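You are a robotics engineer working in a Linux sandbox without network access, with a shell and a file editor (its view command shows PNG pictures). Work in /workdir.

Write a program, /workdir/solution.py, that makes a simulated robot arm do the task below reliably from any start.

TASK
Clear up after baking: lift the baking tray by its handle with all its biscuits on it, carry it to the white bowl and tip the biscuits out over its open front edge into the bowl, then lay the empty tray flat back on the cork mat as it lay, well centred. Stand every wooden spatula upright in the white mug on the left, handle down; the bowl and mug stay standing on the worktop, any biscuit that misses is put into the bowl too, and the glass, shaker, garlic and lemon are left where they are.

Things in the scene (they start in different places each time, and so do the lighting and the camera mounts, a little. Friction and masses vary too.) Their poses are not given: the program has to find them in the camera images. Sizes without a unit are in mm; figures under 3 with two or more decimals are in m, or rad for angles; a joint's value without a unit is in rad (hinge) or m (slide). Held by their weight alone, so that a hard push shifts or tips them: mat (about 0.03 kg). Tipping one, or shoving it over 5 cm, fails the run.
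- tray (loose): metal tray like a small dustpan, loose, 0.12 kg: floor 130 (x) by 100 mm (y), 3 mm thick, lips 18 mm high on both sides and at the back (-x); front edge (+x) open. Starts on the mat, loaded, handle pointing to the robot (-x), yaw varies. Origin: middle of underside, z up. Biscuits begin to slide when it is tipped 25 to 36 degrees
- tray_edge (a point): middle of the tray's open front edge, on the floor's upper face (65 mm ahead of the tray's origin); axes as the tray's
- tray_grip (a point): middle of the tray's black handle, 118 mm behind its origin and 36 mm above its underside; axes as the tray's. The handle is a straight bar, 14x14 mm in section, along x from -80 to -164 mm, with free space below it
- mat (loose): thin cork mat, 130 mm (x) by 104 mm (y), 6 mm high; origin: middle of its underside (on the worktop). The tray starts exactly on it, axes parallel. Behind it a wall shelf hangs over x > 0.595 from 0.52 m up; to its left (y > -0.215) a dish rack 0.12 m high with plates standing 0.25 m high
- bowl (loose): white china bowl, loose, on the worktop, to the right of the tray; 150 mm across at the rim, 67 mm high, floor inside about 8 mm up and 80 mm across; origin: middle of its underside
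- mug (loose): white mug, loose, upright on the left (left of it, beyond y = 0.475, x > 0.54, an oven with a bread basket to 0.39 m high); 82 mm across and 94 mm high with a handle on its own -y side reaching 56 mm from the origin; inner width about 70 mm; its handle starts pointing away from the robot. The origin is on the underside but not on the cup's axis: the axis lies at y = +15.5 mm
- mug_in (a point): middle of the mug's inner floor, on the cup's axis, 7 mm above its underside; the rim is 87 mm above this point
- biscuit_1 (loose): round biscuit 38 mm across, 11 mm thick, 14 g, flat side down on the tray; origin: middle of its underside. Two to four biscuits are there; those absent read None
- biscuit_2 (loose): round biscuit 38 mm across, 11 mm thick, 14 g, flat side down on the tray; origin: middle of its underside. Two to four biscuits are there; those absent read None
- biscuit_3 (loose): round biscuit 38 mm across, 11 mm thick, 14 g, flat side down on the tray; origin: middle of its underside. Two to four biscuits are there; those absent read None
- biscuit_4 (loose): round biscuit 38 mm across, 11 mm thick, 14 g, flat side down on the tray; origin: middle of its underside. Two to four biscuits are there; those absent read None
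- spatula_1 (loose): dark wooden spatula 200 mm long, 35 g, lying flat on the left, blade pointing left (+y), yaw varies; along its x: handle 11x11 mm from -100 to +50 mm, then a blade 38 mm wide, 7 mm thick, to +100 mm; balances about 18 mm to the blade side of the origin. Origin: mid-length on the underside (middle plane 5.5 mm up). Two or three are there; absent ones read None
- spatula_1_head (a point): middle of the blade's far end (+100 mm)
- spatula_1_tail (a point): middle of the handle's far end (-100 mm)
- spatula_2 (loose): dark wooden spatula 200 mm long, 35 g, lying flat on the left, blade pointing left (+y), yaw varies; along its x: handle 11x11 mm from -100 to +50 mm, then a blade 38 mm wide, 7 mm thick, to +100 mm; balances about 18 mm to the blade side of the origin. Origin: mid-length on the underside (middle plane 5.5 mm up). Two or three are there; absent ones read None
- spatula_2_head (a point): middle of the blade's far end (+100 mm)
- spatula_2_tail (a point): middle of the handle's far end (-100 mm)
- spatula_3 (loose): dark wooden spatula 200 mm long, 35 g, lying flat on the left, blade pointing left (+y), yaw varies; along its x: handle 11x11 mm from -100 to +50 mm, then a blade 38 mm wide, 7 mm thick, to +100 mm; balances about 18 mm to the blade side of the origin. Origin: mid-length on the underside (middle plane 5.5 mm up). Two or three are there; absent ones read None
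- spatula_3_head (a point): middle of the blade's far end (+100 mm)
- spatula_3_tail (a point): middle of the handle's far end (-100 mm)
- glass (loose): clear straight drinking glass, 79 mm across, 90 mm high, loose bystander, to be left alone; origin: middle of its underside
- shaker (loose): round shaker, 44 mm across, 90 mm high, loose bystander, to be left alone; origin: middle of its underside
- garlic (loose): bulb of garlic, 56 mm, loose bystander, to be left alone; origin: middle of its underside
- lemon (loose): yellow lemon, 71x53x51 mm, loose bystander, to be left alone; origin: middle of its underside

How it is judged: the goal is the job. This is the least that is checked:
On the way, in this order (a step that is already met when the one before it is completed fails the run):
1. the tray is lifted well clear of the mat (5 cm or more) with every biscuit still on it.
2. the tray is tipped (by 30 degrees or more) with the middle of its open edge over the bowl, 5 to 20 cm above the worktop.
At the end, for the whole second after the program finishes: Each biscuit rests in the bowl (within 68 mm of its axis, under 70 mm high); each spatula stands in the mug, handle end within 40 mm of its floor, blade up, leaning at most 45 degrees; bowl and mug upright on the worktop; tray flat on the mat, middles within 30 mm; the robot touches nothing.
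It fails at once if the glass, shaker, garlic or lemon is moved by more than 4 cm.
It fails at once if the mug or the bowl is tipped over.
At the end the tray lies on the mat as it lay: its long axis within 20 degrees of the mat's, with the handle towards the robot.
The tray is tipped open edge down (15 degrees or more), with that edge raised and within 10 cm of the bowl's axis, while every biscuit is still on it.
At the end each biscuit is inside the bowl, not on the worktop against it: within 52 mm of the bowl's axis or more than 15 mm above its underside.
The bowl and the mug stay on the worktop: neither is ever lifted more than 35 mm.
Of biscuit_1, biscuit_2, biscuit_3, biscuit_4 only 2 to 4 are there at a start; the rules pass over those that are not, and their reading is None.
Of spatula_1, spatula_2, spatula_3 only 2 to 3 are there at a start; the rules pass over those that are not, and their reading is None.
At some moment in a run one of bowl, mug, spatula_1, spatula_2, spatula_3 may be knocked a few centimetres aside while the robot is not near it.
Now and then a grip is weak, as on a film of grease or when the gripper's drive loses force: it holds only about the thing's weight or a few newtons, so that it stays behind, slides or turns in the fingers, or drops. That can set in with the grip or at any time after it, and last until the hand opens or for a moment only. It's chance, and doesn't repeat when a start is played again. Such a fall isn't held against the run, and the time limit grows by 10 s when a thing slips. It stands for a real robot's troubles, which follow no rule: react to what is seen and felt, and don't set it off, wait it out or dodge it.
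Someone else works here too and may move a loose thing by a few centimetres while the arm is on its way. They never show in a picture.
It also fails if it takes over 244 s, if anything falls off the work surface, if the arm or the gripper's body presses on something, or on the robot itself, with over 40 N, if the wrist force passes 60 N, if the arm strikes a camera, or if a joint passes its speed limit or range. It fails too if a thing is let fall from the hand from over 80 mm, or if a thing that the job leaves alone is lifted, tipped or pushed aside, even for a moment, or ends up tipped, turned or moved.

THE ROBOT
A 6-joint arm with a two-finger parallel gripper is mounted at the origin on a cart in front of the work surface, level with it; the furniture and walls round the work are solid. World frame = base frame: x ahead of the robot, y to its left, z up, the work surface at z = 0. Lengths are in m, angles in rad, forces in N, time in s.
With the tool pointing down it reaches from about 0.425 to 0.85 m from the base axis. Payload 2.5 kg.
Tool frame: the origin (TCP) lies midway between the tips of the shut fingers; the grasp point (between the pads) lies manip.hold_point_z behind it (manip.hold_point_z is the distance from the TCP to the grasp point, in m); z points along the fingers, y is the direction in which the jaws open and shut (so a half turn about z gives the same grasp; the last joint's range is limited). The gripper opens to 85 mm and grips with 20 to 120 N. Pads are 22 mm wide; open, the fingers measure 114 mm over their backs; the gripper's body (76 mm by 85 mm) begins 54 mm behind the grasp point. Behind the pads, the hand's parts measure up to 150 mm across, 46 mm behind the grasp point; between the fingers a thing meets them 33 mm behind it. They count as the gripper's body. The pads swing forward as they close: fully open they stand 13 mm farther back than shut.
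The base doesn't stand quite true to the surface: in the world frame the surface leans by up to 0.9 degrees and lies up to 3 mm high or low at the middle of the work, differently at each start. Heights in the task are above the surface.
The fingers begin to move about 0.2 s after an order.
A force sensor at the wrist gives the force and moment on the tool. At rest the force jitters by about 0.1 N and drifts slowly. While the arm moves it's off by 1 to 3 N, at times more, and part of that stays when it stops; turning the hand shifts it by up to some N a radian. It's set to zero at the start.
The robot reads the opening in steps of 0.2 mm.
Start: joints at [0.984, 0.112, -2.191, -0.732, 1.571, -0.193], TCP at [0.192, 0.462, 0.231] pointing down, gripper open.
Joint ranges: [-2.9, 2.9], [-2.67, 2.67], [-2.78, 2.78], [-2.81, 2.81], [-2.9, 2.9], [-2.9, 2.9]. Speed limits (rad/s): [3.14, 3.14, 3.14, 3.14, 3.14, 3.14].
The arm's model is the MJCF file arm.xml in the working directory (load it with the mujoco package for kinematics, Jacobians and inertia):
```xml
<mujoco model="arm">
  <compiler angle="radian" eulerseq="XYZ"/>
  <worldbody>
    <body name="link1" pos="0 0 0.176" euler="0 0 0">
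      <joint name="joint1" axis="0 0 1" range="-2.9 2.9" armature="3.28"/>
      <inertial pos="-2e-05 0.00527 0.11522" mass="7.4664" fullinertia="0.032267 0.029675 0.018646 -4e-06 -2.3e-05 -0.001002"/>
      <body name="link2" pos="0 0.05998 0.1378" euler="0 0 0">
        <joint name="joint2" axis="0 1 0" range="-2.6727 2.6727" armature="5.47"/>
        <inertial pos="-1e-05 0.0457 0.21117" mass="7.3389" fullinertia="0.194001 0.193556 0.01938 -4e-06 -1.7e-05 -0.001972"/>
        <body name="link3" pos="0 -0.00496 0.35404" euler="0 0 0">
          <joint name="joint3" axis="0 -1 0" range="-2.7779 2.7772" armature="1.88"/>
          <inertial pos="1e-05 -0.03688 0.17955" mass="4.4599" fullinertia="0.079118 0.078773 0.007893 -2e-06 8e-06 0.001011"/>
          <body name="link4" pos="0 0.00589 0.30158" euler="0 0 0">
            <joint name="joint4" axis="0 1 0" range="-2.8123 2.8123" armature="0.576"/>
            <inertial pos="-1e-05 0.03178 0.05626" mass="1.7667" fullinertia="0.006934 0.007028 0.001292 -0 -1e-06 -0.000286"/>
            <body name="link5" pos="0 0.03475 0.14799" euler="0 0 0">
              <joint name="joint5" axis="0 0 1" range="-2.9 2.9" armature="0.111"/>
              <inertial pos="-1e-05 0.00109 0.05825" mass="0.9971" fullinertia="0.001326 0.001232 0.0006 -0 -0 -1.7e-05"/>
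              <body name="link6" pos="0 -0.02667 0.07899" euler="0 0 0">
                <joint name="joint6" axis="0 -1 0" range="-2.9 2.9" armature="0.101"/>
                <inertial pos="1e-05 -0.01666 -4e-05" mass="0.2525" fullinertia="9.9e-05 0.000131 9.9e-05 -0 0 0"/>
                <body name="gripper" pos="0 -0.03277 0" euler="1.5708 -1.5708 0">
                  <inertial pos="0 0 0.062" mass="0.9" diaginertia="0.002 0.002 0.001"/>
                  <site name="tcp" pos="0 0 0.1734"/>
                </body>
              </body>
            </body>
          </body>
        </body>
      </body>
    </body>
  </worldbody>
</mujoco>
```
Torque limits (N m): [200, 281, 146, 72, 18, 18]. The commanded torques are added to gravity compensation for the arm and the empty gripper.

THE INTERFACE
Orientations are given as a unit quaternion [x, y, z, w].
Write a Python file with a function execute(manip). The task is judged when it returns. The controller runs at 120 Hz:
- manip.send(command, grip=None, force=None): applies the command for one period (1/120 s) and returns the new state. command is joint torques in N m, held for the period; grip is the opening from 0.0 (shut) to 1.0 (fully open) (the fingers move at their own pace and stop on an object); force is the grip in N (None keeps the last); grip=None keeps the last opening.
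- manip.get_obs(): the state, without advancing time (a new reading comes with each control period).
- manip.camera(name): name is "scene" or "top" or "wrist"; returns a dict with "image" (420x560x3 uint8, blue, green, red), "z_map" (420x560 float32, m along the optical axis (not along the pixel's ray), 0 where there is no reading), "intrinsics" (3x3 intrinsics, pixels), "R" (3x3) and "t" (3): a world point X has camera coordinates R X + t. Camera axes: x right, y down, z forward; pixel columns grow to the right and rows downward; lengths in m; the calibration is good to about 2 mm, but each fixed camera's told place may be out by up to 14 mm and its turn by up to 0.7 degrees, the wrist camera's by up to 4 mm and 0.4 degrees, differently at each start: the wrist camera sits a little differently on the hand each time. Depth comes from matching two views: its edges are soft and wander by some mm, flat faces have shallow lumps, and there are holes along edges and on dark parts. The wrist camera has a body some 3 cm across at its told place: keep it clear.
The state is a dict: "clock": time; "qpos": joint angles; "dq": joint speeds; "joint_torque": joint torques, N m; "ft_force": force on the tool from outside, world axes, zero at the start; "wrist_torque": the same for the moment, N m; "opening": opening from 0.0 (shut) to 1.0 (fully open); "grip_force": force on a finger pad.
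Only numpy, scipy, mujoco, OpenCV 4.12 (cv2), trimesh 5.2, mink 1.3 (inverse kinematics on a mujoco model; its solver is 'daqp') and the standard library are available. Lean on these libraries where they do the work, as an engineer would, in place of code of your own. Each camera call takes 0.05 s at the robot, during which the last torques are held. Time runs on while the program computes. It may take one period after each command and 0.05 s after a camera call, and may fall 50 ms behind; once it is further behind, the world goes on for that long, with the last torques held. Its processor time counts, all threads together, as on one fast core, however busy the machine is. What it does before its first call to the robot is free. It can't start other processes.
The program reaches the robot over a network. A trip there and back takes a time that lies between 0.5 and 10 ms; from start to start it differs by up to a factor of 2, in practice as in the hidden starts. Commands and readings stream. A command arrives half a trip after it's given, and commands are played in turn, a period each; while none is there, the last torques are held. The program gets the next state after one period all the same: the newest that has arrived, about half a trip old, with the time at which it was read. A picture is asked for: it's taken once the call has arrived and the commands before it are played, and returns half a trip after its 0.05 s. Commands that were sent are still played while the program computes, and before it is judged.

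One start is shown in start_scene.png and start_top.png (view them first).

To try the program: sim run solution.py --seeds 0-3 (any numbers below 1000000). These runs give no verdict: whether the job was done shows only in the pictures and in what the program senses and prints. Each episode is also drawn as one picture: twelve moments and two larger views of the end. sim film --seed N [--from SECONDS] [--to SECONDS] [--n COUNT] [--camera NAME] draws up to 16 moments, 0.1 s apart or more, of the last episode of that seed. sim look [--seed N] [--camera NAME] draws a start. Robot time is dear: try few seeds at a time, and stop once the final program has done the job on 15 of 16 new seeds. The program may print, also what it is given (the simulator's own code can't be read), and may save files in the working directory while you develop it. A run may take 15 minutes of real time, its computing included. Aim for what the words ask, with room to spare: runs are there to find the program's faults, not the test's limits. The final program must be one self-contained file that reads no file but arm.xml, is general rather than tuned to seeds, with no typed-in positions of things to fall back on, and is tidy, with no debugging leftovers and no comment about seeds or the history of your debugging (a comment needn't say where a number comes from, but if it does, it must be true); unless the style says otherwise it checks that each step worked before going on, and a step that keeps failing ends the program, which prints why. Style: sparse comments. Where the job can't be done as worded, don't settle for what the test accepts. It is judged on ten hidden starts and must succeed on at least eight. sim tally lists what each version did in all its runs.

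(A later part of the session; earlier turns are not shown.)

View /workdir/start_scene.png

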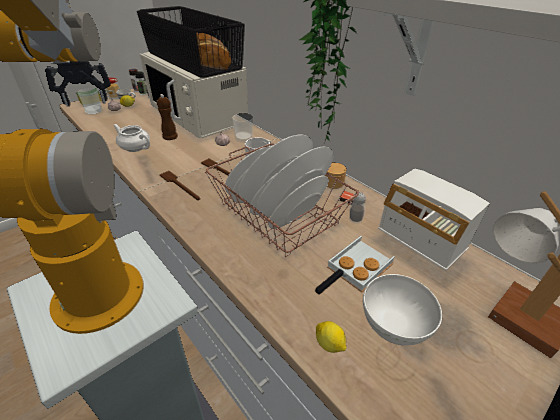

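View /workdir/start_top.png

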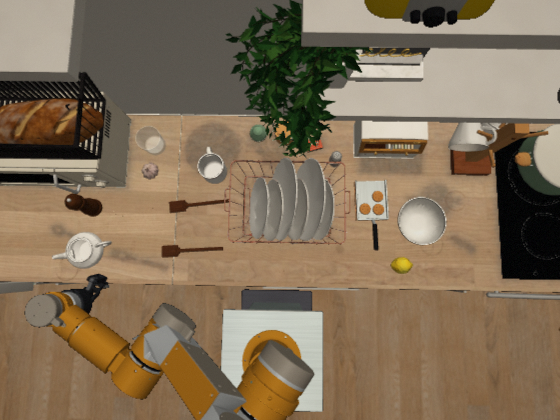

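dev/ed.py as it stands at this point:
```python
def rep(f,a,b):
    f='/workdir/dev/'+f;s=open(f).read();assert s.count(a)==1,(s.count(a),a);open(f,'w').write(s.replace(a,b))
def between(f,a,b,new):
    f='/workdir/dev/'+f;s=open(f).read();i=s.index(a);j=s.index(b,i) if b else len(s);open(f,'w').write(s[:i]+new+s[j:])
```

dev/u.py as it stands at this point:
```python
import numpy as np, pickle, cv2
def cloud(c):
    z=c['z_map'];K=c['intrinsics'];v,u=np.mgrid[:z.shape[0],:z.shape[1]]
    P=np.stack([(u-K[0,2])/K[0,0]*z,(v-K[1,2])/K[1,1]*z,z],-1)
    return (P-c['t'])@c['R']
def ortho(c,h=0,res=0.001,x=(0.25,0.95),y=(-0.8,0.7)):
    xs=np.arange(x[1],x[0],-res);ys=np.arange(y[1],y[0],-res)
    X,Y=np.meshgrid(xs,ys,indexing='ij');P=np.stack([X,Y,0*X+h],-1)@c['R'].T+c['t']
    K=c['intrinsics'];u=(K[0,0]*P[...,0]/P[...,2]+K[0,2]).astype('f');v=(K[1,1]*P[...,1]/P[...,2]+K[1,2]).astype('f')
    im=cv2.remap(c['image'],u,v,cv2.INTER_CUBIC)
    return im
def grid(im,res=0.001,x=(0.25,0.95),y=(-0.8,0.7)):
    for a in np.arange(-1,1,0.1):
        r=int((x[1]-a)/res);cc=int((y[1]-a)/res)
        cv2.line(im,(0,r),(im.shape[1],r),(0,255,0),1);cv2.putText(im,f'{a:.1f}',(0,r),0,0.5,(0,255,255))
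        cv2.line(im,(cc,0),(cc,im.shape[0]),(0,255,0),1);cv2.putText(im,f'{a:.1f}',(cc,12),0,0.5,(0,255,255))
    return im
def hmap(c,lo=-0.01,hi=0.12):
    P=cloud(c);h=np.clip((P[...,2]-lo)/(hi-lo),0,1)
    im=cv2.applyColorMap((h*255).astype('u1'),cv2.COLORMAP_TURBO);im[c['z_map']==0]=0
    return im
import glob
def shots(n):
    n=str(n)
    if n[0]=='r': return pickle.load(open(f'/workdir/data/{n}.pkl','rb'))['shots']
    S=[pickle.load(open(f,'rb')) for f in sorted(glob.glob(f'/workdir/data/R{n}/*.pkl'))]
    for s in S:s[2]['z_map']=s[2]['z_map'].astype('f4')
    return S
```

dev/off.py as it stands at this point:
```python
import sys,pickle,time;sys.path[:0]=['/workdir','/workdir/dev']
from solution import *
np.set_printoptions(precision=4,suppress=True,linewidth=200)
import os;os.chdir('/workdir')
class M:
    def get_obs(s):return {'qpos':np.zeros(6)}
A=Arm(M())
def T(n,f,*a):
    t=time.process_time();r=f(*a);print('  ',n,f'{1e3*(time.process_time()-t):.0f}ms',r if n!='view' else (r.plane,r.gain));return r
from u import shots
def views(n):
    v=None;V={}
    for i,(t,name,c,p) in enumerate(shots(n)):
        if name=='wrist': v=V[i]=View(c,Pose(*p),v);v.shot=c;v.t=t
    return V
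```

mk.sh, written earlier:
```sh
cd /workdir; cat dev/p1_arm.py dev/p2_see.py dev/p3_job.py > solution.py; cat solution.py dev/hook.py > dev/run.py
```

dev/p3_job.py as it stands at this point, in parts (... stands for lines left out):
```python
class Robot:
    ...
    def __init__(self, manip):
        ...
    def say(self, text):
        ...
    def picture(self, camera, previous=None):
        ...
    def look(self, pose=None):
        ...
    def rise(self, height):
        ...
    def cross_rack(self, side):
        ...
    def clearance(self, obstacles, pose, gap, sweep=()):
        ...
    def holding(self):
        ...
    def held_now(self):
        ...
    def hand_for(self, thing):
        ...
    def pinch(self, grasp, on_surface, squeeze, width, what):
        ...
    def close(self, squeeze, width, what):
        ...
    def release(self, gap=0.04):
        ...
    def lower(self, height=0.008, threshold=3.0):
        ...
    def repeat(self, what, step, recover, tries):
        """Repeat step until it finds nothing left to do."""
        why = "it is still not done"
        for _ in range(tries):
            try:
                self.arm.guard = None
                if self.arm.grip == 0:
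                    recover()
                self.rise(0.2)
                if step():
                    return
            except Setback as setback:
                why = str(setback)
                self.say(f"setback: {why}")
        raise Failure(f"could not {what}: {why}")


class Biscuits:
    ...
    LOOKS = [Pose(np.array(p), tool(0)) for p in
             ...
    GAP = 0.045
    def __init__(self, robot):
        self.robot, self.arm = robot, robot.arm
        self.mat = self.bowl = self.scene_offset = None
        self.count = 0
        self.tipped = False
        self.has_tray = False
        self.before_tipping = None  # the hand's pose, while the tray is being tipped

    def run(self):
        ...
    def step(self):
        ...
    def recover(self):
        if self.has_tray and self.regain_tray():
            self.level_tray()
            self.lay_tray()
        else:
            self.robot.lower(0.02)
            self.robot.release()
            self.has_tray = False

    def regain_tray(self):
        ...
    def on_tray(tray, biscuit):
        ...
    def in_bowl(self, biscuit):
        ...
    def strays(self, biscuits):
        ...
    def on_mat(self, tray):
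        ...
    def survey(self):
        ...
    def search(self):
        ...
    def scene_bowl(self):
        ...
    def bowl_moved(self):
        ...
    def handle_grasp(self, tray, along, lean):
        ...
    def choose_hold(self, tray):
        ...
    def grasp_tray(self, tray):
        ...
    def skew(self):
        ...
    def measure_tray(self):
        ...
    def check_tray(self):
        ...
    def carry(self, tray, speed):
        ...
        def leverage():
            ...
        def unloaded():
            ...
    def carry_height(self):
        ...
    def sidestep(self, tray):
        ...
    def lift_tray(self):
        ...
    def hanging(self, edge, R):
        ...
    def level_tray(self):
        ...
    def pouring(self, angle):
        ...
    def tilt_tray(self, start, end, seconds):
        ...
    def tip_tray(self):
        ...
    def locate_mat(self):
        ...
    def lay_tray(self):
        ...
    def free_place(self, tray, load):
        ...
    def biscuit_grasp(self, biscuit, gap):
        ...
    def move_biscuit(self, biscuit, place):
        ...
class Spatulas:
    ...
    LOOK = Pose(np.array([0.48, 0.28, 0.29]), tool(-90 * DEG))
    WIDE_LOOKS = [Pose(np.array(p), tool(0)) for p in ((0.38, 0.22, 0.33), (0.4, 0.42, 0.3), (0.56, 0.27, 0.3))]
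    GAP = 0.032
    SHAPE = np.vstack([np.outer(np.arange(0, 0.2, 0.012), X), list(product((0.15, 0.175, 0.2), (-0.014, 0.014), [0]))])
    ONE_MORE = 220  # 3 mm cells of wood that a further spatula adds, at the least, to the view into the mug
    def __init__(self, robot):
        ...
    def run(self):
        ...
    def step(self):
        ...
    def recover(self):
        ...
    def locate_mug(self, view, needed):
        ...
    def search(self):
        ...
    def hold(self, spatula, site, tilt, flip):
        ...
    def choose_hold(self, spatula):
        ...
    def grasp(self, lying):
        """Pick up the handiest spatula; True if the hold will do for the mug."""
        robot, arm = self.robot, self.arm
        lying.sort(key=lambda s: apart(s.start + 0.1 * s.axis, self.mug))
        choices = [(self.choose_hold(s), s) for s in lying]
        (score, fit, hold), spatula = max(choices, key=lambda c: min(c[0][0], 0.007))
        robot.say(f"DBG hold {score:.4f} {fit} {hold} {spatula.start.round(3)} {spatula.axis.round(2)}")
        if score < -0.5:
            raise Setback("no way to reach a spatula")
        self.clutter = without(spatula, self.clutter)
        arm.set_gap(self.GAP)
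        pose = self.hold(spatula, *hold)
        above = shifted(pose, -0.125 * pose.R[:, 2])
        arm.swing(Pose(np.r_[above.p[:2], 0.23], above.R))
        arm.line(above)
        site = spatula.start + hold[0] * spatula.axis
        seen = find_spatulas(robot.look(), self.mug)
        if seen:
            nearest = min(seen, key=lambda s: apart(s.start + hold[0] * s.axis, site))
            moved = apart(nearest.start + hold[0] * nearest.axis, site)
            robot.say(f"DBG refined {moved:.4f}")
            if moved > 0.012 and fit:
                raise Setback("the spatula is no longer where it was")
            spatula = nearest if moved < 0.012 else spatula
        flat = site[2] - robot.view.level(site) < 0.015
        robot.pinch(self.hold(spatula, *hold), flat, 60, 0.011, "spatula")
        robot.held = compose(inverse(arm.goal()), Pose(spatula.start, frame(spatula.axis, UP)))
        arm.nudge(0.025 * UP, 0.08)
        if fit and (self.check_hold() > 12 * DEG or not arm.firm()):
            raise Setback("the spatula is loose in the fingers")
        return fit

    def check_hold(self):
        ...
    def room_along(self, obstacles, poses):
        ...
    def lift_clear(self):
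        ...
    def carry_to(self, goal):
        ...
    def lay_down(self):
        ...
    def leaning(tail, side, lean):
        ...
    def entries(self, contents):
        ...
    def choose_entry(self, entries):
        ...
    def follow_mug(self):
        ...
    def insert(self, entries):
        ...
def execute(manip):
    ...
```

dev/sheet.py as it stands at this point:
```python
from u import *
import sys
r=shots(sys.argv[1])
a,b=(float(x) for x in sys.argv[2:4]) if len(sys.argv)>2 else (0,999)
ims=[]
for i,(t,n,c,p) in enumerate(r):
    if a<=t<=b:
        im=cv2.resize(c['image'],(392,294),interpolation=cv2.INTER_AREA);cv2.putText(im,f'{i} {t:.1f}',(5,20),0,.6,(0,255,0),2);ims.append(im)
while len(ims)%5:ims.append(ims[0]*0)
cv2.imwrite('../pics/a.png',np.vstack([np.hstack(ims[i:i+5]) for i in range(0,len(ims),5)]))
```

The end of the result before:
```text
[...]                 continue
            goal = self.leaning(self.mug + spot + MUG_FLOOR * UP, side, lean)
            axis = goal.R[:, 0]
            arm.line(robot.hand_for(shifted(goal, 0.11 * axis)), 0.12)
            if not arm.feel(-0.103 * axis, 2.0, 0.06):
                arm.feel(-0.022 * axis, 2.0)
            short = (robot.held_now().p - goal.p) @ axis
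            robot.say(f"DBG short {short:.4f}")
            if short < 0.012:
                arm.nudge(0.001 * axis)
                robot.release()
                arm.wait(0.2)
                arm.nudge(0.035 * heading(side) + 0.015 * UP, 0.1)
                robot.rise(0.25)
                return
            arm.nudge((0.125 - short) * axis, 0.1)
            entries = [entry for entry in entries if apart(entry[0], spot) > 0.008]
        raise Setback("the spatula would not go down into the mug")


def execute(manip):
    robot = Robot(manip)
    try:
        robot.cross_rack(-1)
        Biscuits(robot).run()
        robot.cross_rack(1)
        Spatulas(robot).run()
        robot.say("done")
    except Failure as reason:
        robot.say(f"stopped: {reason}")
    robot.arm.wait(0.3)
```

```bash
cd /workdir/dev; python - <<'E'
from ed import *
rep('p3_job.py',"""                self.rise(0.2)
                if step()""","""                self.rise(0.24)
                if step()""")
rep('p3_job.py',"        self.has_tray = False\n        robot.rise(0.2)\n","        self.has_tray = False\n")
rep('p3_job.py',"""        seen = find_spatulas(robot.look(), self.mug)
""","""        seen, mug = find_spatulas(robot.look(), self.mug), find_mug(robot.view, self.mug)
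        if mug is not None and apart(mug, self.mug) > 0.015:
            raise Setback("the mug has moved")
""")
E
sh mk.sh; cd ..; time sim run dev/run.py --seeds 15,17,18,19 > /tmp/a.txt 2>&1;  cat /tmp/a.txt | grep -v "DBG bowl\|refined\|DBG mat\|DBG touch\|DBG mug\|DBG laid\|DBG held" | sed 's/np.float64//g' | awk '!(/DBG sag/ && $5<3 && $5>-3)'
```

```text
seed 15: ran (148.52 s, 0.2 s of it while the program computed)
  peaks (forces smoothed over 0.04 s; joint_speed as a share of its limit): {'wrist_N': 20.47, 'joint_speed': 0.7}; upsets: ['spatula_2 knocked at 30.6 s']
  printed:
       4.0 s  4 biscuits on the tray
       4.0 s  DBG tray [0. 0. 0.] [0. 0. 0.] load 4 strays 0 all 4
       4.2 s  DBG tray hold (0.0, (0.0)) 0.0091
      25.9 s  DBG tray [-0.001  0.002 -0.   ] [-6.  1.  1.] load 0 strays 0 all 3
      28.9 s  tray on the mat; 3 of 4 biscuits show in the bowl, none outside
      34.0 s  0 spatulas in the mug, 3 outside  DBG 0
      34.5 s  DBG hold 0.0100 True (0.118, 0.5235987755982988, 0) [0.338 0.147 0.01 ] [0.05 1.   0.01]
      40.6 s  setback: the spatula is loose in the fingers
      45.2 s  0 spatulas in the mug, 3 outside  DBG 0
      45.7 s  DBG hold 0.0100 True (0.118, 0.5235987755982988, 0) [0.344 0.146 0.01 ] [0.04 1.   0.01]
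      51.7 s  DBG lift [0.024 0.037 0.037 0.04  0.014]
      52.9 s  DBG entry (array([-0.009,  0.016,  0.   ]), 120, 22) 0.026 mug [0.59  0.26  0.003]
      52.9 s  DBG route 0.036 (0, 0)
      60.6 s  DBG short -0.0043
      67.2 s  1 spatulas in the mug, 2 outside  DBG 1056
      67.7 s  DBG hold 0.0062 True (0.13, 0.5235987755982988, 0) [0.463 0.131 0.011] [0.02 1.   0.02]
      73.3 s  setback: the fingers missed the spatula
      76.6 s  1 spatulas in the mug, 2 outside  DBG 1004
      77.1 s  DBG hold 0.0057 True (0.118, 0.5235987755982988, 0) [0.467 0.13  0.011] [0.03 1.   0.02]
      82.5 s  setback: the fingers missed the spatula
      85.7 s  1 spatulas in the mug, 2 outside  DBG 984
      86.2 s  DBG hold 0.0052 True (0.13, 0.5235987755982988, 0) [0.467 0.131 0.011] [0.04 1.   0.02]
      92.0 s  DBG lift [0.002 0.005 0.002 0.003 0.003]
      93.1 s  DBG entry (array([-0.019,  0.   ,  0.   ]), 120, 16) 0.030 mug [0.59  0.26  0.003]
      93.2 s  DBG route 0.038 (0.05, 0)
     100.6 s  DBG short -0.0039
     107.1 s  2 spatulas in the mug, 1 outside  DBG 1625
     107.5 s  DBG hold 0.0009 True (0.118, 0.3839724354387525, 0) [0.48  0.141 0.011] [0.24 0.97 0.02]
     110.1 s  setback: the hand ran into something
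     113.1 s  2 spatulas in the mug, 1 outside  DBG 1632
     113.5 s  DBG hold 0.0009 True (0.118, 0.3839724354387525, 0) [0.48  0.142 0.011] [0.24 0.97 0.02]
     116.1 s  setback: the hand ran into something
     119.0 s  2 spatulas in the mug, 1 outside  DBG 1601
     119.5 s  DBG hold 0.0010 True (0.118, 0.3839724354387525, 0) [0.48  0.142 0.011] [0.24 0.97 0.02]
     122.0 s  setback: the hand ran into something
     125.0 s  2 spatulas in the mug, 1 outside  DBG 1589
     125.4 s  DBG hold 0.0020 True (0.094, 0.5235987755982988, 0) [0.48  0.142 0.01 ] [0.24 0.97 0.02]
     128.1 s  setback: the hand ran into something
     131.2 s  2 spatulas in the mug, 1 outside  DBG 1582
     131.6 s  DBG hold 0.0022 True (0.094, 0.5235987755982988, 0) [0.48  0.141 0.011] [0.24 0.97 0.02]
     134.3 s  setback: the hand ran into something
     137.4 s  2 spatulas in the mug, 1 outside  DBG 1572
     137.8 s  DBG hold 0.0008 True (0.094, 0.5235987755982988, 0) [0.48  0.142 0.011] [0.24 0.97 0.02]
     140.5 s  setback: the hand ran into something
     143.6 s  2 spatulas in the mug, 1 outside  DBG 1605
     144.0 s  DBG hold 0.0015 True (0.094, 0.5235987755982988, 0) [0.48  0.142 0.01 ] [0.24 0.97 0.02]
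     146.7 s  setback: the hand ran into something
     146.7 s  stopped: could not stand the spatulas in the mug: the hand ran into something
    record 21
seed 17: ran (115.62 s, 0.14 s of it while the program computed)
  peaks (forces smoothed over 0.04 s; joint_speed as a share of its limit): {'wrist_N': 7.61, 'joint_speed': 0.7}; upsets: ['spatula_2 knocked at 39.1 s']
  printed:
       4.0 s  4 biscuits on the tray
       4.0 s  DBG tray [0. 0. 0.] [0. 0. 0.] load 4 strays 0 all 4
       4.2 s  DBG tray hold (0.0, (0.0)) 0.0231
      25.4 s  DBG tray [ 0.     0.001 -0.001] [-0. -0.  1.] load 0 strays 0 all 4
      25.4 s  tray on the mat; 4 of 4 biscuits show in the bowl, none outside
      30.9 s  0 spatulas in the mug, 3 outside  DBG 0
      31.1 s  DBG hold 0.0100 True (0.118, 0.5235987755982988, 0) [0.407 0.162 0.014] [0.07 1.   0.01]
      37.1 s  DBG lift [0.031 0.04  0.03  0.04  0.003]
      38.2 s  DBG entry (array([-0.015,  0.012,  0.   ]), 135, 22) 0.030 mug [0.59  0.289 0.006]
      38.2 s  DBG route 0.036 (0, 0)
      46.0 s  DBG short -0.0023
      52.8 s  1 spatulas in the mug, 2 outside  DBG 1093
      53.0 s  DBG hold 0.0100 True (0.118, 0.5235987755982988, 0) [0.316 0.18  0.014] [-0.18  0.98  0.01]
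      59.1 s  DBG lift [0.04 0.04 0.04 0.04 0.04]
      60.2 s  DBG entry (array([0.01 , 0.016, 0.   ]), 135, 8) 0.027 mug [0.59  0.289 0.006]
      60.2 s  DBG route 0.040 (0, 0)
      67.9 s  DBG short -0.0045
      74.6 s  2 spatulas in the mug, 1 outside  DBG 1765
      74.8 s  DBG hold 0.0031 True (0.094, 0.3839724354387525, 0) [0.478 0.188 0.015] [0.08 1.   0.01]
      80.5 s  setback: the fingers missed the spatula
      83.7 s  2 spatulas in the mug, 1 outside  DBG 1754
      83.9 s  DBG hold 0.0033 True (0.094, 0.3839724354387525, 0) [0.48  0.187 0.015] [0.08 1.   0.01]
      89.3 s  setback: the fingers missed the spatula
      92.4 s  2 spatulas in the mug, 1 outside  DBG 1814
      92.6 s  DBG hold 0.0084 True (0.118, 0.3839724354387525, 0) [0.453 0.188 0.014] [0.12 0.99 0.01]
      98.3 s  DBG lift [0.04  0.022 0.04  0.04  0.014]
      99.4 s  DBG entry (array([-0.018, -0.006,  0.   ]), 135, 8) 0.030 mug [0.59  0.289 0.006]
      99.4 s  DBG route 0.040 (0.05, 0)
     107.1 s  DBG short -0.0031
     113.9 s  3 spatulas in the mug, 0 outside  DBG 2457
     113.9 s  done
    record 20
seed 18: ran (74.98 s, 0.12 s of it while the program computed)
  peaks (forces smoothed over 0.04 s; joint_speed as a share of its limit): {'wrist_N': 6.06, 'joint_speed': 0.7}; upsets: ['bowl was moved 35 mm at 5.7 s', 'mug knocked at 7.0 s']
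  printed:
       4.0 s  2 biscuits on the tray
       4.0 s  DBG tray [0. 0. 0.] [0. 0. 0.] load 2 strays 0 all 2
       4.2 s  DBG tray hold (0.0, (0.0)) 0.0110
       7.5 s  the bowl has moved
      25.7 s  DBG tray [ 0.     0.002 -0.001] [-0. -0.  1.] load 0 strays 0 all 2
      25.7 s  tray on the mat; 2 of 2 biscuits show in the bowl, none outside
      31.1 s  0 spatulas in the mug, 2 outside  DBG 0
      31.3 s  DBG hold 0.0100 True (0.118, 0.5235987755982988, 0) [0.493 0.163 0.012] [-0.06  1.    0.01]
      37.1 s  DBG lift [0.014 0.018 0.014 0.032 0.003]
      38.3 s  DBG entry (array([-0.009,  0.016,  0.   ]), 120, 22) 0.030 mug [0.573 0.248 0.004]
      38.3 s  DBG route 0.040 (0, 0)
      45.6 s  DBG short 0.0028
      52.1 s  1 spatulas in the mug, 1 outside  DBG 996
      52.2 s  DBG hold 0.0100 True (0.118, 0.5235987755982988, 0) [0.398 0.183 0.01 ] [0.13 0.99 0.01]
      58.1 s  DBG lift [0.04  0.04  0.04  0.04  0.019]
      59.2 s  DBG entry (array([0.01 , 0.016, 0.   ]), 120, 16) 0.020 mug [0.573 0.248 0.004]
      59.2 s  DBG route 0.040 (0, 0)
      66.8 s  DBG short -0.0025
      73.3 s  2 spatulas in the mug, 0 outside  DBG 1614
      73.3 s  done
    record 18
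seed 19: ran (75.63 s, 0.09 s of it while the program computed)
  peaks (forces smoothed over 0.04 s; joint_speed as a share of its limit): {'wrist_N': 7.09, 'joint_speed': 0.7}; upsets: ['spatula_3 knocked at 11.0 s']
  printed:
       4.0 s  3 biscuits on the tray
       4.0 s  DBG tray [0. 0. 0.] [0. 0. 0.] load 3 strays 0 all 3
       4.2 s  DBG tray hold (0.0, (0.0)) 0.0104
      25.7 s  DBG tray [ 0.004  0.002 -0.   ] [0. 0. 1.] load 0 strays 0 all 3
      25.7 s  tray on the mat; 3 of 3 biscuits show in the bowl, none outside
      31.2 s  0 spatulas in the mug, 2 outside  DBG 39
      31.3 s  DBG hold 0.0100 True (0.118, 0.5235987755982988, 0) [0.46  0.158 0.011] [ 0.06  1.   -0.  ]
      37.2 s  DBG lift [0.013 0.023 0.014 0.029 0.001]
      38.4 s  DBG entry (array([-0.009,  0.016,  0.   ]), 120, 22) 0.030 mug [0.602 0.197 0.002]
      38.4 s  DBG route 0.040 (0, 0)
      46.0 s  DBG short -0.0012
      52.7 s  1 spatulas in the mug, 1 outside  DBG 1041
      52.8 s  DBG hold 0.0100 True (0.118, 0.5235987755982988, 0) [0.353 0.177 0.009] [-0.11  0.99  0.  ]
      58.9 s  DBG lift [0.04 0.04 0.04 0.04 0.02]
      59.9 s  DBG entry (array([0.01 , 0.016, 0.   ]), 120, 16) 0.030 mug [0.602 0.197 0.002]
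      59.9 s  DBG route 0.040 (0, 0)
      67.3 s  DBG short 0.0001
      73.9 s  2 spatulas in the mug, 0 outside  DBG 1656
      73.9 s  done
    record 19
seed 15 drawn, picture: /workdir/pics/film_33_15.png
seed 17 drawn, picture: /workdir/pics/film_33_17.png
seed 18 drawn, picture: /workdir/pics/film_33_18.png
seed 19 drawn, picture: /workdir/pics/film_33_19.png
4 run

real	4m13.092s
user	0m0.026s
sys	0m0.000s
```

```bash
cd /workdir/dev; python - <<'E'
from u import *
ims=[]
for n,ts in ((21,(21.5,25.8,27,28,66.2,67.1,69.4,92,106,107,109.2)),(20,(73.6,74.5,76.5,85.6))):
  S=shots(n)
  for t in ts:
    s=min(S,key=lambda s:abs(s[0]-t));im=cv2.resize(s[2]['image'],(392,294));cv2.putText(im,f'R{n} {s[0]:.1f}',(5,20),0,.6,(0,255,0),2);ims.append(im)
cv2.imwrite('../pics/a.png',np.vstack([np.hstack(ims[i:i+5]) for i in range(0,15,5)]))
E
grep -n "touch\|refined\|laid" /tmp/a.txt | head -28;  cd ..; sim film --seed 15 --from 109 --to 110.4 --n 8 --camera wrist; python -c "
import numpy as np;np.set_printoptions(precision=3,suppress=True,linewidth=200)
c=[0,13,14,15,16,17,18,19,20,21]
L=np.load('data/R21/log.npy');print(L[(L[:,0]>71)&(L[:,0]<73)][::12][:,c]);print(L[(L[:,0]>109.6)&(L[:,0]<109.9)][::3][:,c]);print(L[(L[:,0]>21.5)&(L[:,0]<24)][::12][:,c])
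L=np.load('data/R20/log.npy');print(L[(L[:,0]>78)&(L[:,0]<80.2)][::12][:,c])"
```

View /workdir/pics/a.png

View /workdir/pics/part_10_15.png

```text
19:      23.3 s  DBG laid [0.     0.0005 0.0045]
25:      36.3 s  DBG refined 0.0024
26:      39.1 s  DBG touch [-0.0003 -0.0005 -0.0059]
31:      47.5 s  DBG refined 0.0018
32:      50.2 s  DBG touch [-0.0002 -0.0004 -0.0059]
42:      69.4 s  DBG refined 0.0011
43:      72.0 s  DBG touch [-0.0001 -0.0004 -0.0014]
47:      78.8 s  DBG refined 0.0005
48:      81.0 s  DBG touch [0.0004 0.0003 0.0046]
52:      87.9 s  DBG refined 0.0009
53:      90.5 s  DBG touch [-0.0001 -0.0003 -0.0016]
63:     109.1 s  DBG refined 0.0016
67:     115.1 s  DBG refined 0.0023
71:     121.1 s  DBG refined 0.0025
75:     127.2 s  DBG refined 0.0011
79:     133.4 s  DBG refined 0.0004
83:     139.6 s  DBG refined 0.0027
87:     145.8 s  DBG refined 0.0022
109:      22.7 s  DBG laid [-0.     -0.     -0.0005]
115:      32.8 s  DBG refined 0.0009
116:      35.6 s  DBG touch [-0.0004 -0.0004 -0.0061]
126:      54.9 s  DBG refined 0.0008
127:      57.7 s  DBG touch [-0.0001 -0.0004 -0.0061]
137:      76.4 s  DBG refined 0.0011
138:      79.2 s  DBG touch [-0.0003 -0.0002 -0.0006]
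142:      85.4 s  DBG refined 0.0003
143:      87.8 s  DBG touch [ 0.     -0.      0.0019]
147:      94.1 s  DBG refined 0.0008
picture: /workdir/pics/part_10_15.png
[[71.008 -0.154 -0.725 -0.095  0.392 -0.016 -0.003  0.378  0.     0.376]
 [71.108 -0.17  -0.149  0.122  0.399 -0.004 -0.01   0.378  0.     0.376]
 [71.208  0.028 -0.446  0.439  0.398 -0.004  0.004  0.378  0.     0.376]
 [71.308 -0.017  0.045  0.488  0.408 -0.002 -0.001  0.378  0.     0.376]
 [71.408 -0.071 -0.116  0.327  0.396 -0.017  0.003  0.378  0.     0.376]
 [71.508 -0.308 -0.399  0.075  0.394  0.004 -0.018  0.378  0.     0.376]
 [71.608 -0.453 -0.283  0.144  0.398 -0.016 -0.013  0.378  0.     0.376]
 [71.708 -0.455 -0.131  0.286  0.399 -0.017 -0.008  0.378  0.     0.376]
 [71.808  0.157 -0.514  0.018  0.407 -0.013 -0.008  0.378  0.001  0.376]
 [71.908 -1.678 -0.171  3.806  0.095  0.186 -0.147  0.378  1.791  0.376]
 [72.008 -1.745 -0.034  3.81   0.115  0.164 -0.132  0.378  1.862  0.376]
 [72.108 -0.528 -0.358 -0.443  0.417  0.011 -0.018  0.378  0.001  0.376]
 [72.208 -0.02  -0.074  1.092  0.381 -0.021 -0.002  0.378  0.043  0.376]
 [72.308 -0.453 -0.378  0.009  0.403  0.005 -0.02   0.378  0.     0.   ]
 [72.408 -0.004 -0.418  0.306  0.407 -0.011 -0.007  0.378  0.     0.   ]
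 [72.508 -0.473  0.107  0.139  0.443  0.013 -0.014  0.236  0.011  0.   ]
 [72.608 -0.044  0.119  0.257  0.426 -0.014 -0.009  0.084 58.677  0.   ]
 [72.708  0.039  0.073  0.801  0.408 -0.058  0.021  0.076 58.633  0.   ]
 [72.808  0.318  0.176  0.932  0.387 -0.072  0.029  0.076 58.636  0.   ]
 [72.908  0.33   0.343  1.083  0.399 -0.079  0.033  0.076 58.66   0.353]]
[[109.608  -0.016  -0.211   0.157   0.284  -0.074  -0.01    0.378   0.      0.376]
 [109.633   0.204  -0.236   0.166   0.273  -0.072  -0.006   0.378   0.      0.376]
 [109.658  -0.313  -0.274   0.239   0.29   -0.078  -0.009   0.378   0.      0.376]
 [109.683  -0.658  -0.578  -0.551   0.289  -0.065  -0.01    0.378   0.      0.376]
 [109.708   0.06   -0.448  -0.062   0.291  -0.059   0.003   0.378   0.      0.376]
 [109.733   0.442  -0.538  -0.183   0.284  -0.073  -0.002   0.378   0.      0.376]
 [109.758  -1.858   1.897   3.421   0.268  -0.16    0.027   0.378   3.847   0.376]
 [109.783 -12.328   1.917  22.929  -0.953   1.357  -0.788   0.378  12.906   0.376]
 [109.808  -7.262   0.174  14.109  -0.564   0.785  -0.503   0.378   7.374   0.376]
 [109.833  -3.781   0.295   6.588  -0.077   0.374  -0.25    0.378   3.725   0.376]
 [109.858   0.562   1.476   0.059   0.454  -0.109   0.018   0.378   0.583   0.376]
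 [109.883   0.953  -0.863  -1.074   0.269  -0.123   0.013   0.378   0.      0.376]]
[[ 21.508   0.093  -0.174  -0.236  -0.101   0.127  -0.008   0.141  99.994   0.   ]
 [ 21.608   0.237  -0.201  -0.308  -0.097   0.14   -0.007   0.141  99.995   0.   ]
 [ 21.708   0.303  -0.687  -0.485  -0.103   0.134  -0.003   0.141  99.995   0.   ]
 [ 21.808  -0.095   0.038  -1.157  -0.111   0.146  -0.006   0.141  99.992   0.   ]
 [ 21.908   0.113   0.033  -0.816  -0.115   0.131   0.001   0.141  99.991   0.   ]
 [ 22.008   0.643  -0.329  -1.256  -0.092   0.147   0.009   0.141  99.991   0.   ]
 [ 22.108   0.39   -0.77   -1.521  -0.111   0.146  -0.012   0.141  99.992   0.   ]
 [ 22.208   0.04   -0.763  -1.473  -0.115   0.133  -0.012   0.141  99.992   0.   ]
 [ 22.308   0.228  -0.035  -0.845  -0.105   0.136  -0.008   0.141  99.992   0.   ]
 [ 22.408   0.282  -0.159  -1.066  -0.087   0.153  -0.006   0.141  99.992   0.   ]
 [ 22.508   0.119  -0.34   -0.805  -0.122   0.174   0.002   0.141  99.995   0.   ]
 [ 22.608   0.804  -0.256  -0.646  -0.096   0.088  -0.005   0.141 100.007   0.   ]
 [ 22.708   0.007  -0.073  -1.097  -0.086   0.123   0.      0.141 100.01    0.   ]
 [ 22.808  -0.137   0.097  -0.897  -0.111   0.142  -0.006   0.141 100.013   0.   ]
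 [ 22.908   0.171  -0.149  -0.745  -0.106   0.117  -0.009   0.141 100.015   0.   ]
 [ 23.008   0.124  -0.035  -0.502  -0.112   0.12   -0.014   0.141 100.016   0.   ]
 [ 23.108   0.131  -0.139  -0.678  -0.095   0.129  -0.      0.141 100.024   0.   ]
 [ 23.208  -0.434   0.652   1.755  -0.002   0.152   0.008   0.141 100.175   0.   ]
 [ 23.308  -0.375   0.376   1.757  -0.07    0.083   0.016   0.141 100.252   0.529]
 [ 23.408  -0.229   0.418   1.889  -0.088   0.071   0.006   0.141 100.253   0.529]
 [ 23.508   0.277  -0.175   0.192  -0.093   0.029   0.001   0.182   0.      0.529]
 [ 23.608   0.253  -0.086   0.214  -0.089   0.036  -0.008   0.353   0.      0.529]
 [ 23.708   0.088  -0.188   0.457  -0.094   0.034  -0.006   0.522   0.      0.529]
 [ 23.808   0.045  -0.327   0.102  -0.095   0.041  -0.004   0.53    0.      0.529]
 [ 23.908   0.152  -0.123   0.166  -0.097   0.036  -0.004   0.53    0.      0.529]]
[[78.008  0.127 -0.369 -0.093  0.286 -0.001  0.006  0.378  0.     0.376]
 [78.108  0.065 -0.094  0.747  0.308 -0.001  0.01   0.378  0.     0.376]
 [78.208 -0.065 -0.182  0.135  0.299 -0.003 -0.004  0.378  0.     0.376]
 [78.308  0.122  0.032  0.547  0.304 -0.007  0.01   0.378  0.     0.376]
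 [78.408  0.257 -0.068  0.411  0.313 -0.009  0.005  0.378  0.     0.376]
 [78.508  0.252 -0.344  0.29   0.3   -0.     0.004  0.378  0.     0.376]
 [78.608 -0.133 -0.553  0.252  0.309 -0.019  0.013  0.378  0.     0.376]
 [78.708 -0.904 -0.329  1.417  0.282  0.026 -0.02   0.378  0.     0.376]
 [78.808 -1.349  0.067  0.761  0.326  0.091 -0.026  0.378  0.     0.376]
 [78.908 -1.159 -0.015  0.864  0.322  0.089 -0.031  0.378  0.     0.376]
 [79.008 -0.862  0.057  0.858  0.312  0.079 -0.048  0.378  0.     0.376]
 [79.108 -2.986  0.841  3.367  0.203  0.15  -0.13   0.378  0.     0.376]
 [79.208 -2.485  0.657  3.242  0.209  0.111 -0.106  0.378  0.     0.376]
 [79.308 -0.804 -0.067 -0.045  0.3    0.079 -0.04   0.378  0.     0.376]
 [79.408  0.361  0.073  1.546  0.289 -0.029  0.031  0.378  0.     0.376]
 [79.508 -0.373 -0.319 -0.204  0.31   0.02   0.002  0.378  0.     0.   ]
 [79.608  0.226 -0.177  0.473  0.299  0.001  0.013  0.378  0.     0.   ]
 [79.708  0.456 -0.117  0.282  0.302 -0.001  0.008  0.25   0.     0.   ]
 [79.808 -1.115 -0.264  2.63   0.09   0.287 -0.092  0.084 58.946  0.   ]
 [79.908  0.771  0.544  1.45   0.367 -0.091  0.028  0.071 58.726  0.   ]
 [80.008  1.091  0.659  1.536  0.351 -0.137  0.061  0.071 58.734  0.   ]
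 [80.108  1.235  1.063  2.089  0.368 -0.193  0.074  0.071 58.845  0.353]]
```

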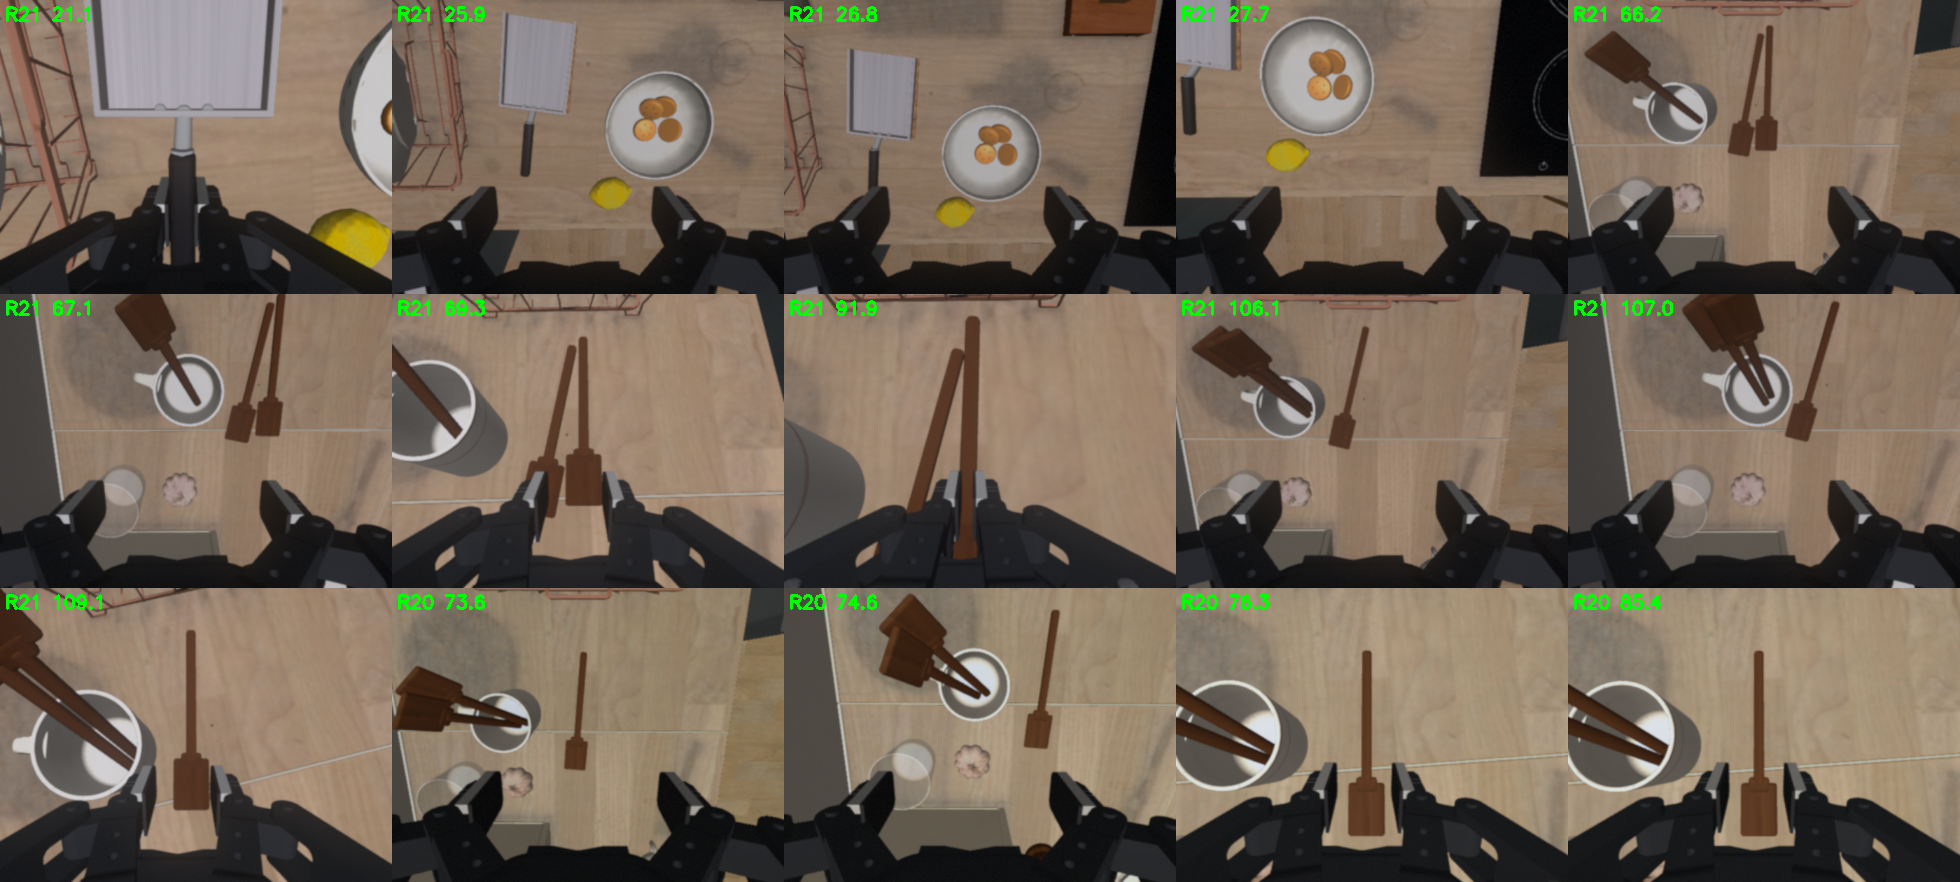

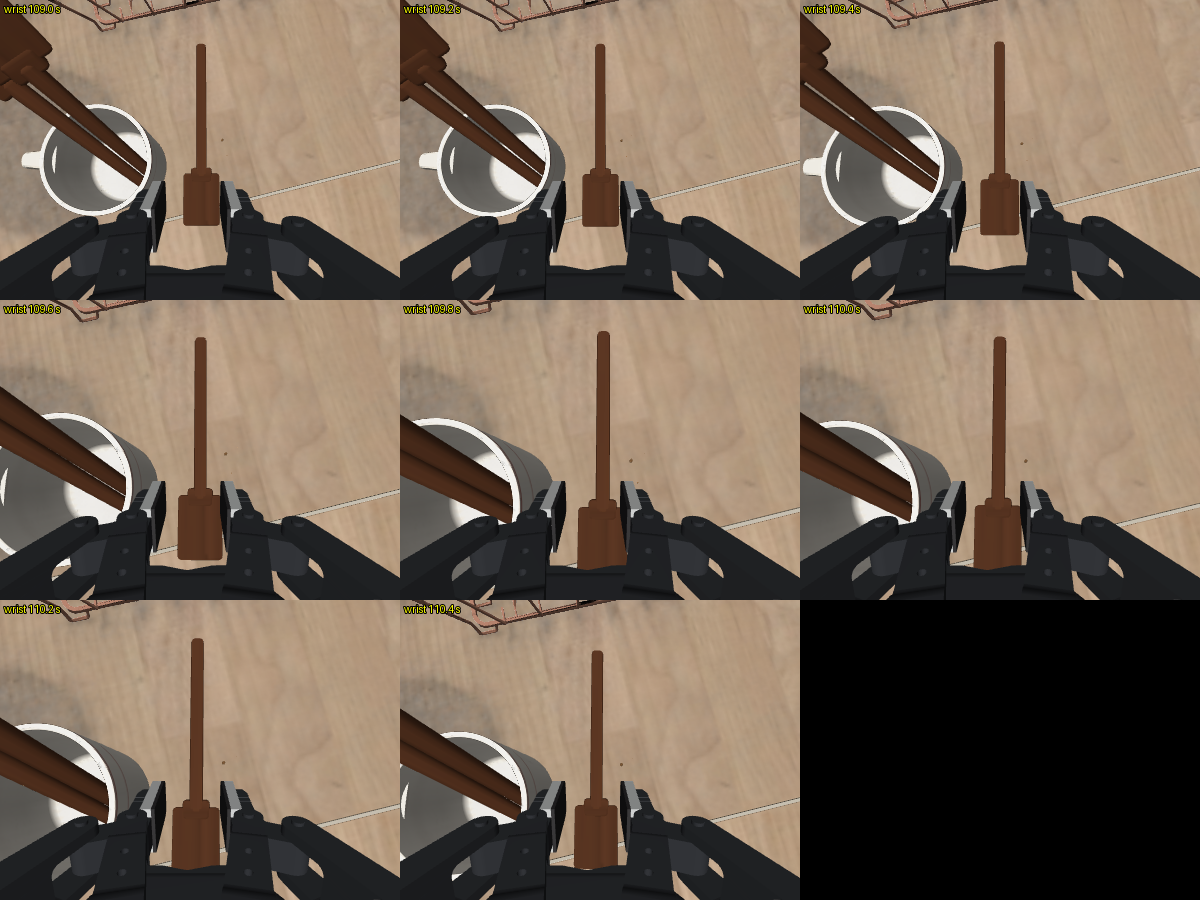

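```bash
cd /workdir/dev; python -c "
from off import *
for n in (0,1,2,4,5,14,15,16,18,19,20,21):
  V=views(n);v=V[0];p=local(v.hand,v.points)
  k=v.own&(v.val>60)&(v.sat<45)&(p[:,2]<0)&(p[:,2]>-.06)&(abs(p[:,1])<.06)&(p[:,0]<.03)
  o=[]
  for s in (1,-1):
    q=p[k&(s*p[:,1]>0)];q=q[q[:,2]>np.percentile(q[:,2],95)-.025];o.append(np.r_[np.median(q[:,:2],0),np.percentile(q[:,2],90),len(q)])
  h=[find_held_spatula(u) for u in V.values() if u.hand.p[1]>0]
  h=[x.start[1]+x.axis[1]*x.length for x in h if x]
  print(n,(o[0]+o[1])/2,(o[0]-o[1])[:3],'held y',np.median(h).round(4))
"; grep -h "touch" /tmp/a.txt | awk '{print $NF}' | tr '\n' ' '; grep -h "DBG mug" /tmp/a.txt
```

```text
0 [  0.0074  -0.0005  -0.0487 201.5   ] [ 0.0001  0.0914 -0.0005] held y -0.0001
1 [  0.0126  -0.0009  -0.0183 392.    ] [0.0002 0.093  0.0005] held y -0.0005
2 [  0.0097  -0.0039  -0.0217 528.5   ] [0.0006 0.0935 0.    ] held y -0.003
4 [  0.013    0.0002  -0.0473 218.    ] [-0.0006  0.0913 -0.0003] held y 0.0002
5 [  0.0106  -0.0022  -0.0502 230.5   ] [0.0004 0.0911 0.0001] held y -0.0022
14 [  0.0091  -0.0016  -0.0229 504.    ] [-0.0003  0.094   0.0007] held y -0.0014
15 [  0.0091  -0.0003  -0.0125 122.    ] [ 0.0005  0.0947 -0.0064] held y -0.0
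16 [  0.0117   0.0009  -0.0245 536.    ] [ 0.0004  0.0926 -0.0011] held y 0.0009
18 [  0.0067  -0.0026  -0.0299 118.5   ] [ 0.0014  0.0968 -0.0426] held y -0.0003
19 [ 0.0093 -0.0008 -0.0097 40.    ] [-0.0033  0.0958  0.0134] held y -0.0027
20 [  0.0134  -0.0015  -0.0234 520.5   ] [-0.0006  0.0939  0.0005] held y -0.0017
21 [  0.0122  -0.0043  -0.0239 484.5   ] [-0.0003  0.0932  0.0008] held y -0.0044
-0.0059] -0.0059] -0.0014] 0.0046] -0.0016] -0.0061] -0.0061] -0.0006] 0.0019] -0.0053] -0.0029] -0.0029] -0.0025] -0.0025]       56.5 s  DBG mug [-0.0101 -0.0005 -0.0002]
      96.7 s  DBG mug [-0.0101 -0.0006 -0.0003]
      42.0 s  DBG mug [-0.0044  0.0054 -0.0015]
      64.0 s  DBG mug [-0.0044  0.0055 -0.0015]
     103.1 s  DBG mug [-0.0046  0.0058 -0.0021]
      41.8 s  DBG mug [-0.     -0.0016  0.001 ]
      62.9 s  DBG mug [-0.0003 -0.0018  0.001 ]
      42.0 s  DBG mug [-0.005  -0.0004  0.0001]
      63.5 s  DBG mug [-0.005  -0.0004  0.0002]
```

```bash
cd /workdir/dev; python -c "
from off import *
for n in (0,1,2,4,5,14,15,16,18,19,20,21):
  V=views(n);o=[]
  for v in [u for u in V.values() if apart(u.hand.p,np.array([.48,.28,0]))<.005][:2]+[V[0]]:
    x,y,z=local(v.hand,v.points).T
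    k=(z>-.05)&(z<-.02)&(abs(x)<.018)&(abs(y)<.07)&(abs(y)>.03)
    o.append(((np.median(y[k&(y>0)])+np.median(y[k&(y<0)]))/2,(np.percentile(y[k&(y>0)],15)+np.percentile(y[k&(y<0)],85))/2,(np.percentile(y[k&(y>0)],95)+np.percentile(y[k&(y<0)],5))/2))
  h=[find_held_spatula(u) for u in V.values() if u.hand.p[1]>0]
  h=[x.start[1]+x.axis[1]*x.length for x in h if x]
  print(n,np.array(o).T.ravel()*1000,'held y',np.median(h).round(4))
"
```

```text
0 [-0.5171 -0.5378 -0.3728 -0.3857 -0.4529 -0.3912 -0.7455 -0.8432 -0.0344] held y -0.0001
1 [-0.8412 -0.7631 -0.7607 -0.855  -0.8142 -0.7646 -1.0858 -0.5804 -0.4186] held y -0.0005
2 [-3.3851 -3.4129 -3.4255 -3.5106 -3.541  -3.5819 -3.0643 -3.1207 -2.6853] held y -0.003
4 [0.1652 0.1543 0.1009 0.0887 0.0995 0.0046 0.2388 0.5605 0.4899] held y 0.0002
5 [-1.9895 -2.0844 -2.0542 -2.0248 -2.0854 -2.0876 -1.9102 -1.0528 -2.2763] held y -0.0022
14 [-1.6011 -1.7077 -1.6621 -1.5661 -1.6754 -1.6185 -1.3535 -1.2004 -0.9528] held y -0.0014
15 [0.1523 0.1803 0.1625 0.1764 0.1839 0.2253 0.2619 0.2267 0.1974] held y -0.0
16 [0.9158 1.0067 1.1    1.1386 1.0873 1.149  0.5499 0.5478 1.158 ] held y 0.0009
18 [ -0.1784 -11.6848  -0.295   -0.221   -3.2158  -0.2439  -0.1079  -3.9426  -0.6603] held y -0.0003
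19 [-2.7527 -2.8454 -2.8032 -2.8018 -2.8588 -2.849  -2.4156 -2.4058 -2.6986] held y -0.0027
20 [-1.4766 -1.5615 -1.5203 -1.4983 -1.5555 -1.5878 -1.5089 -1.5982 -1.2275] held y -0.0017
21 [-4.3366 -4.2964 -4.2367 -4.3659 -4.406  -4.3405 -4.061  -3.7844 -3.772 ] held y -0.0044
```

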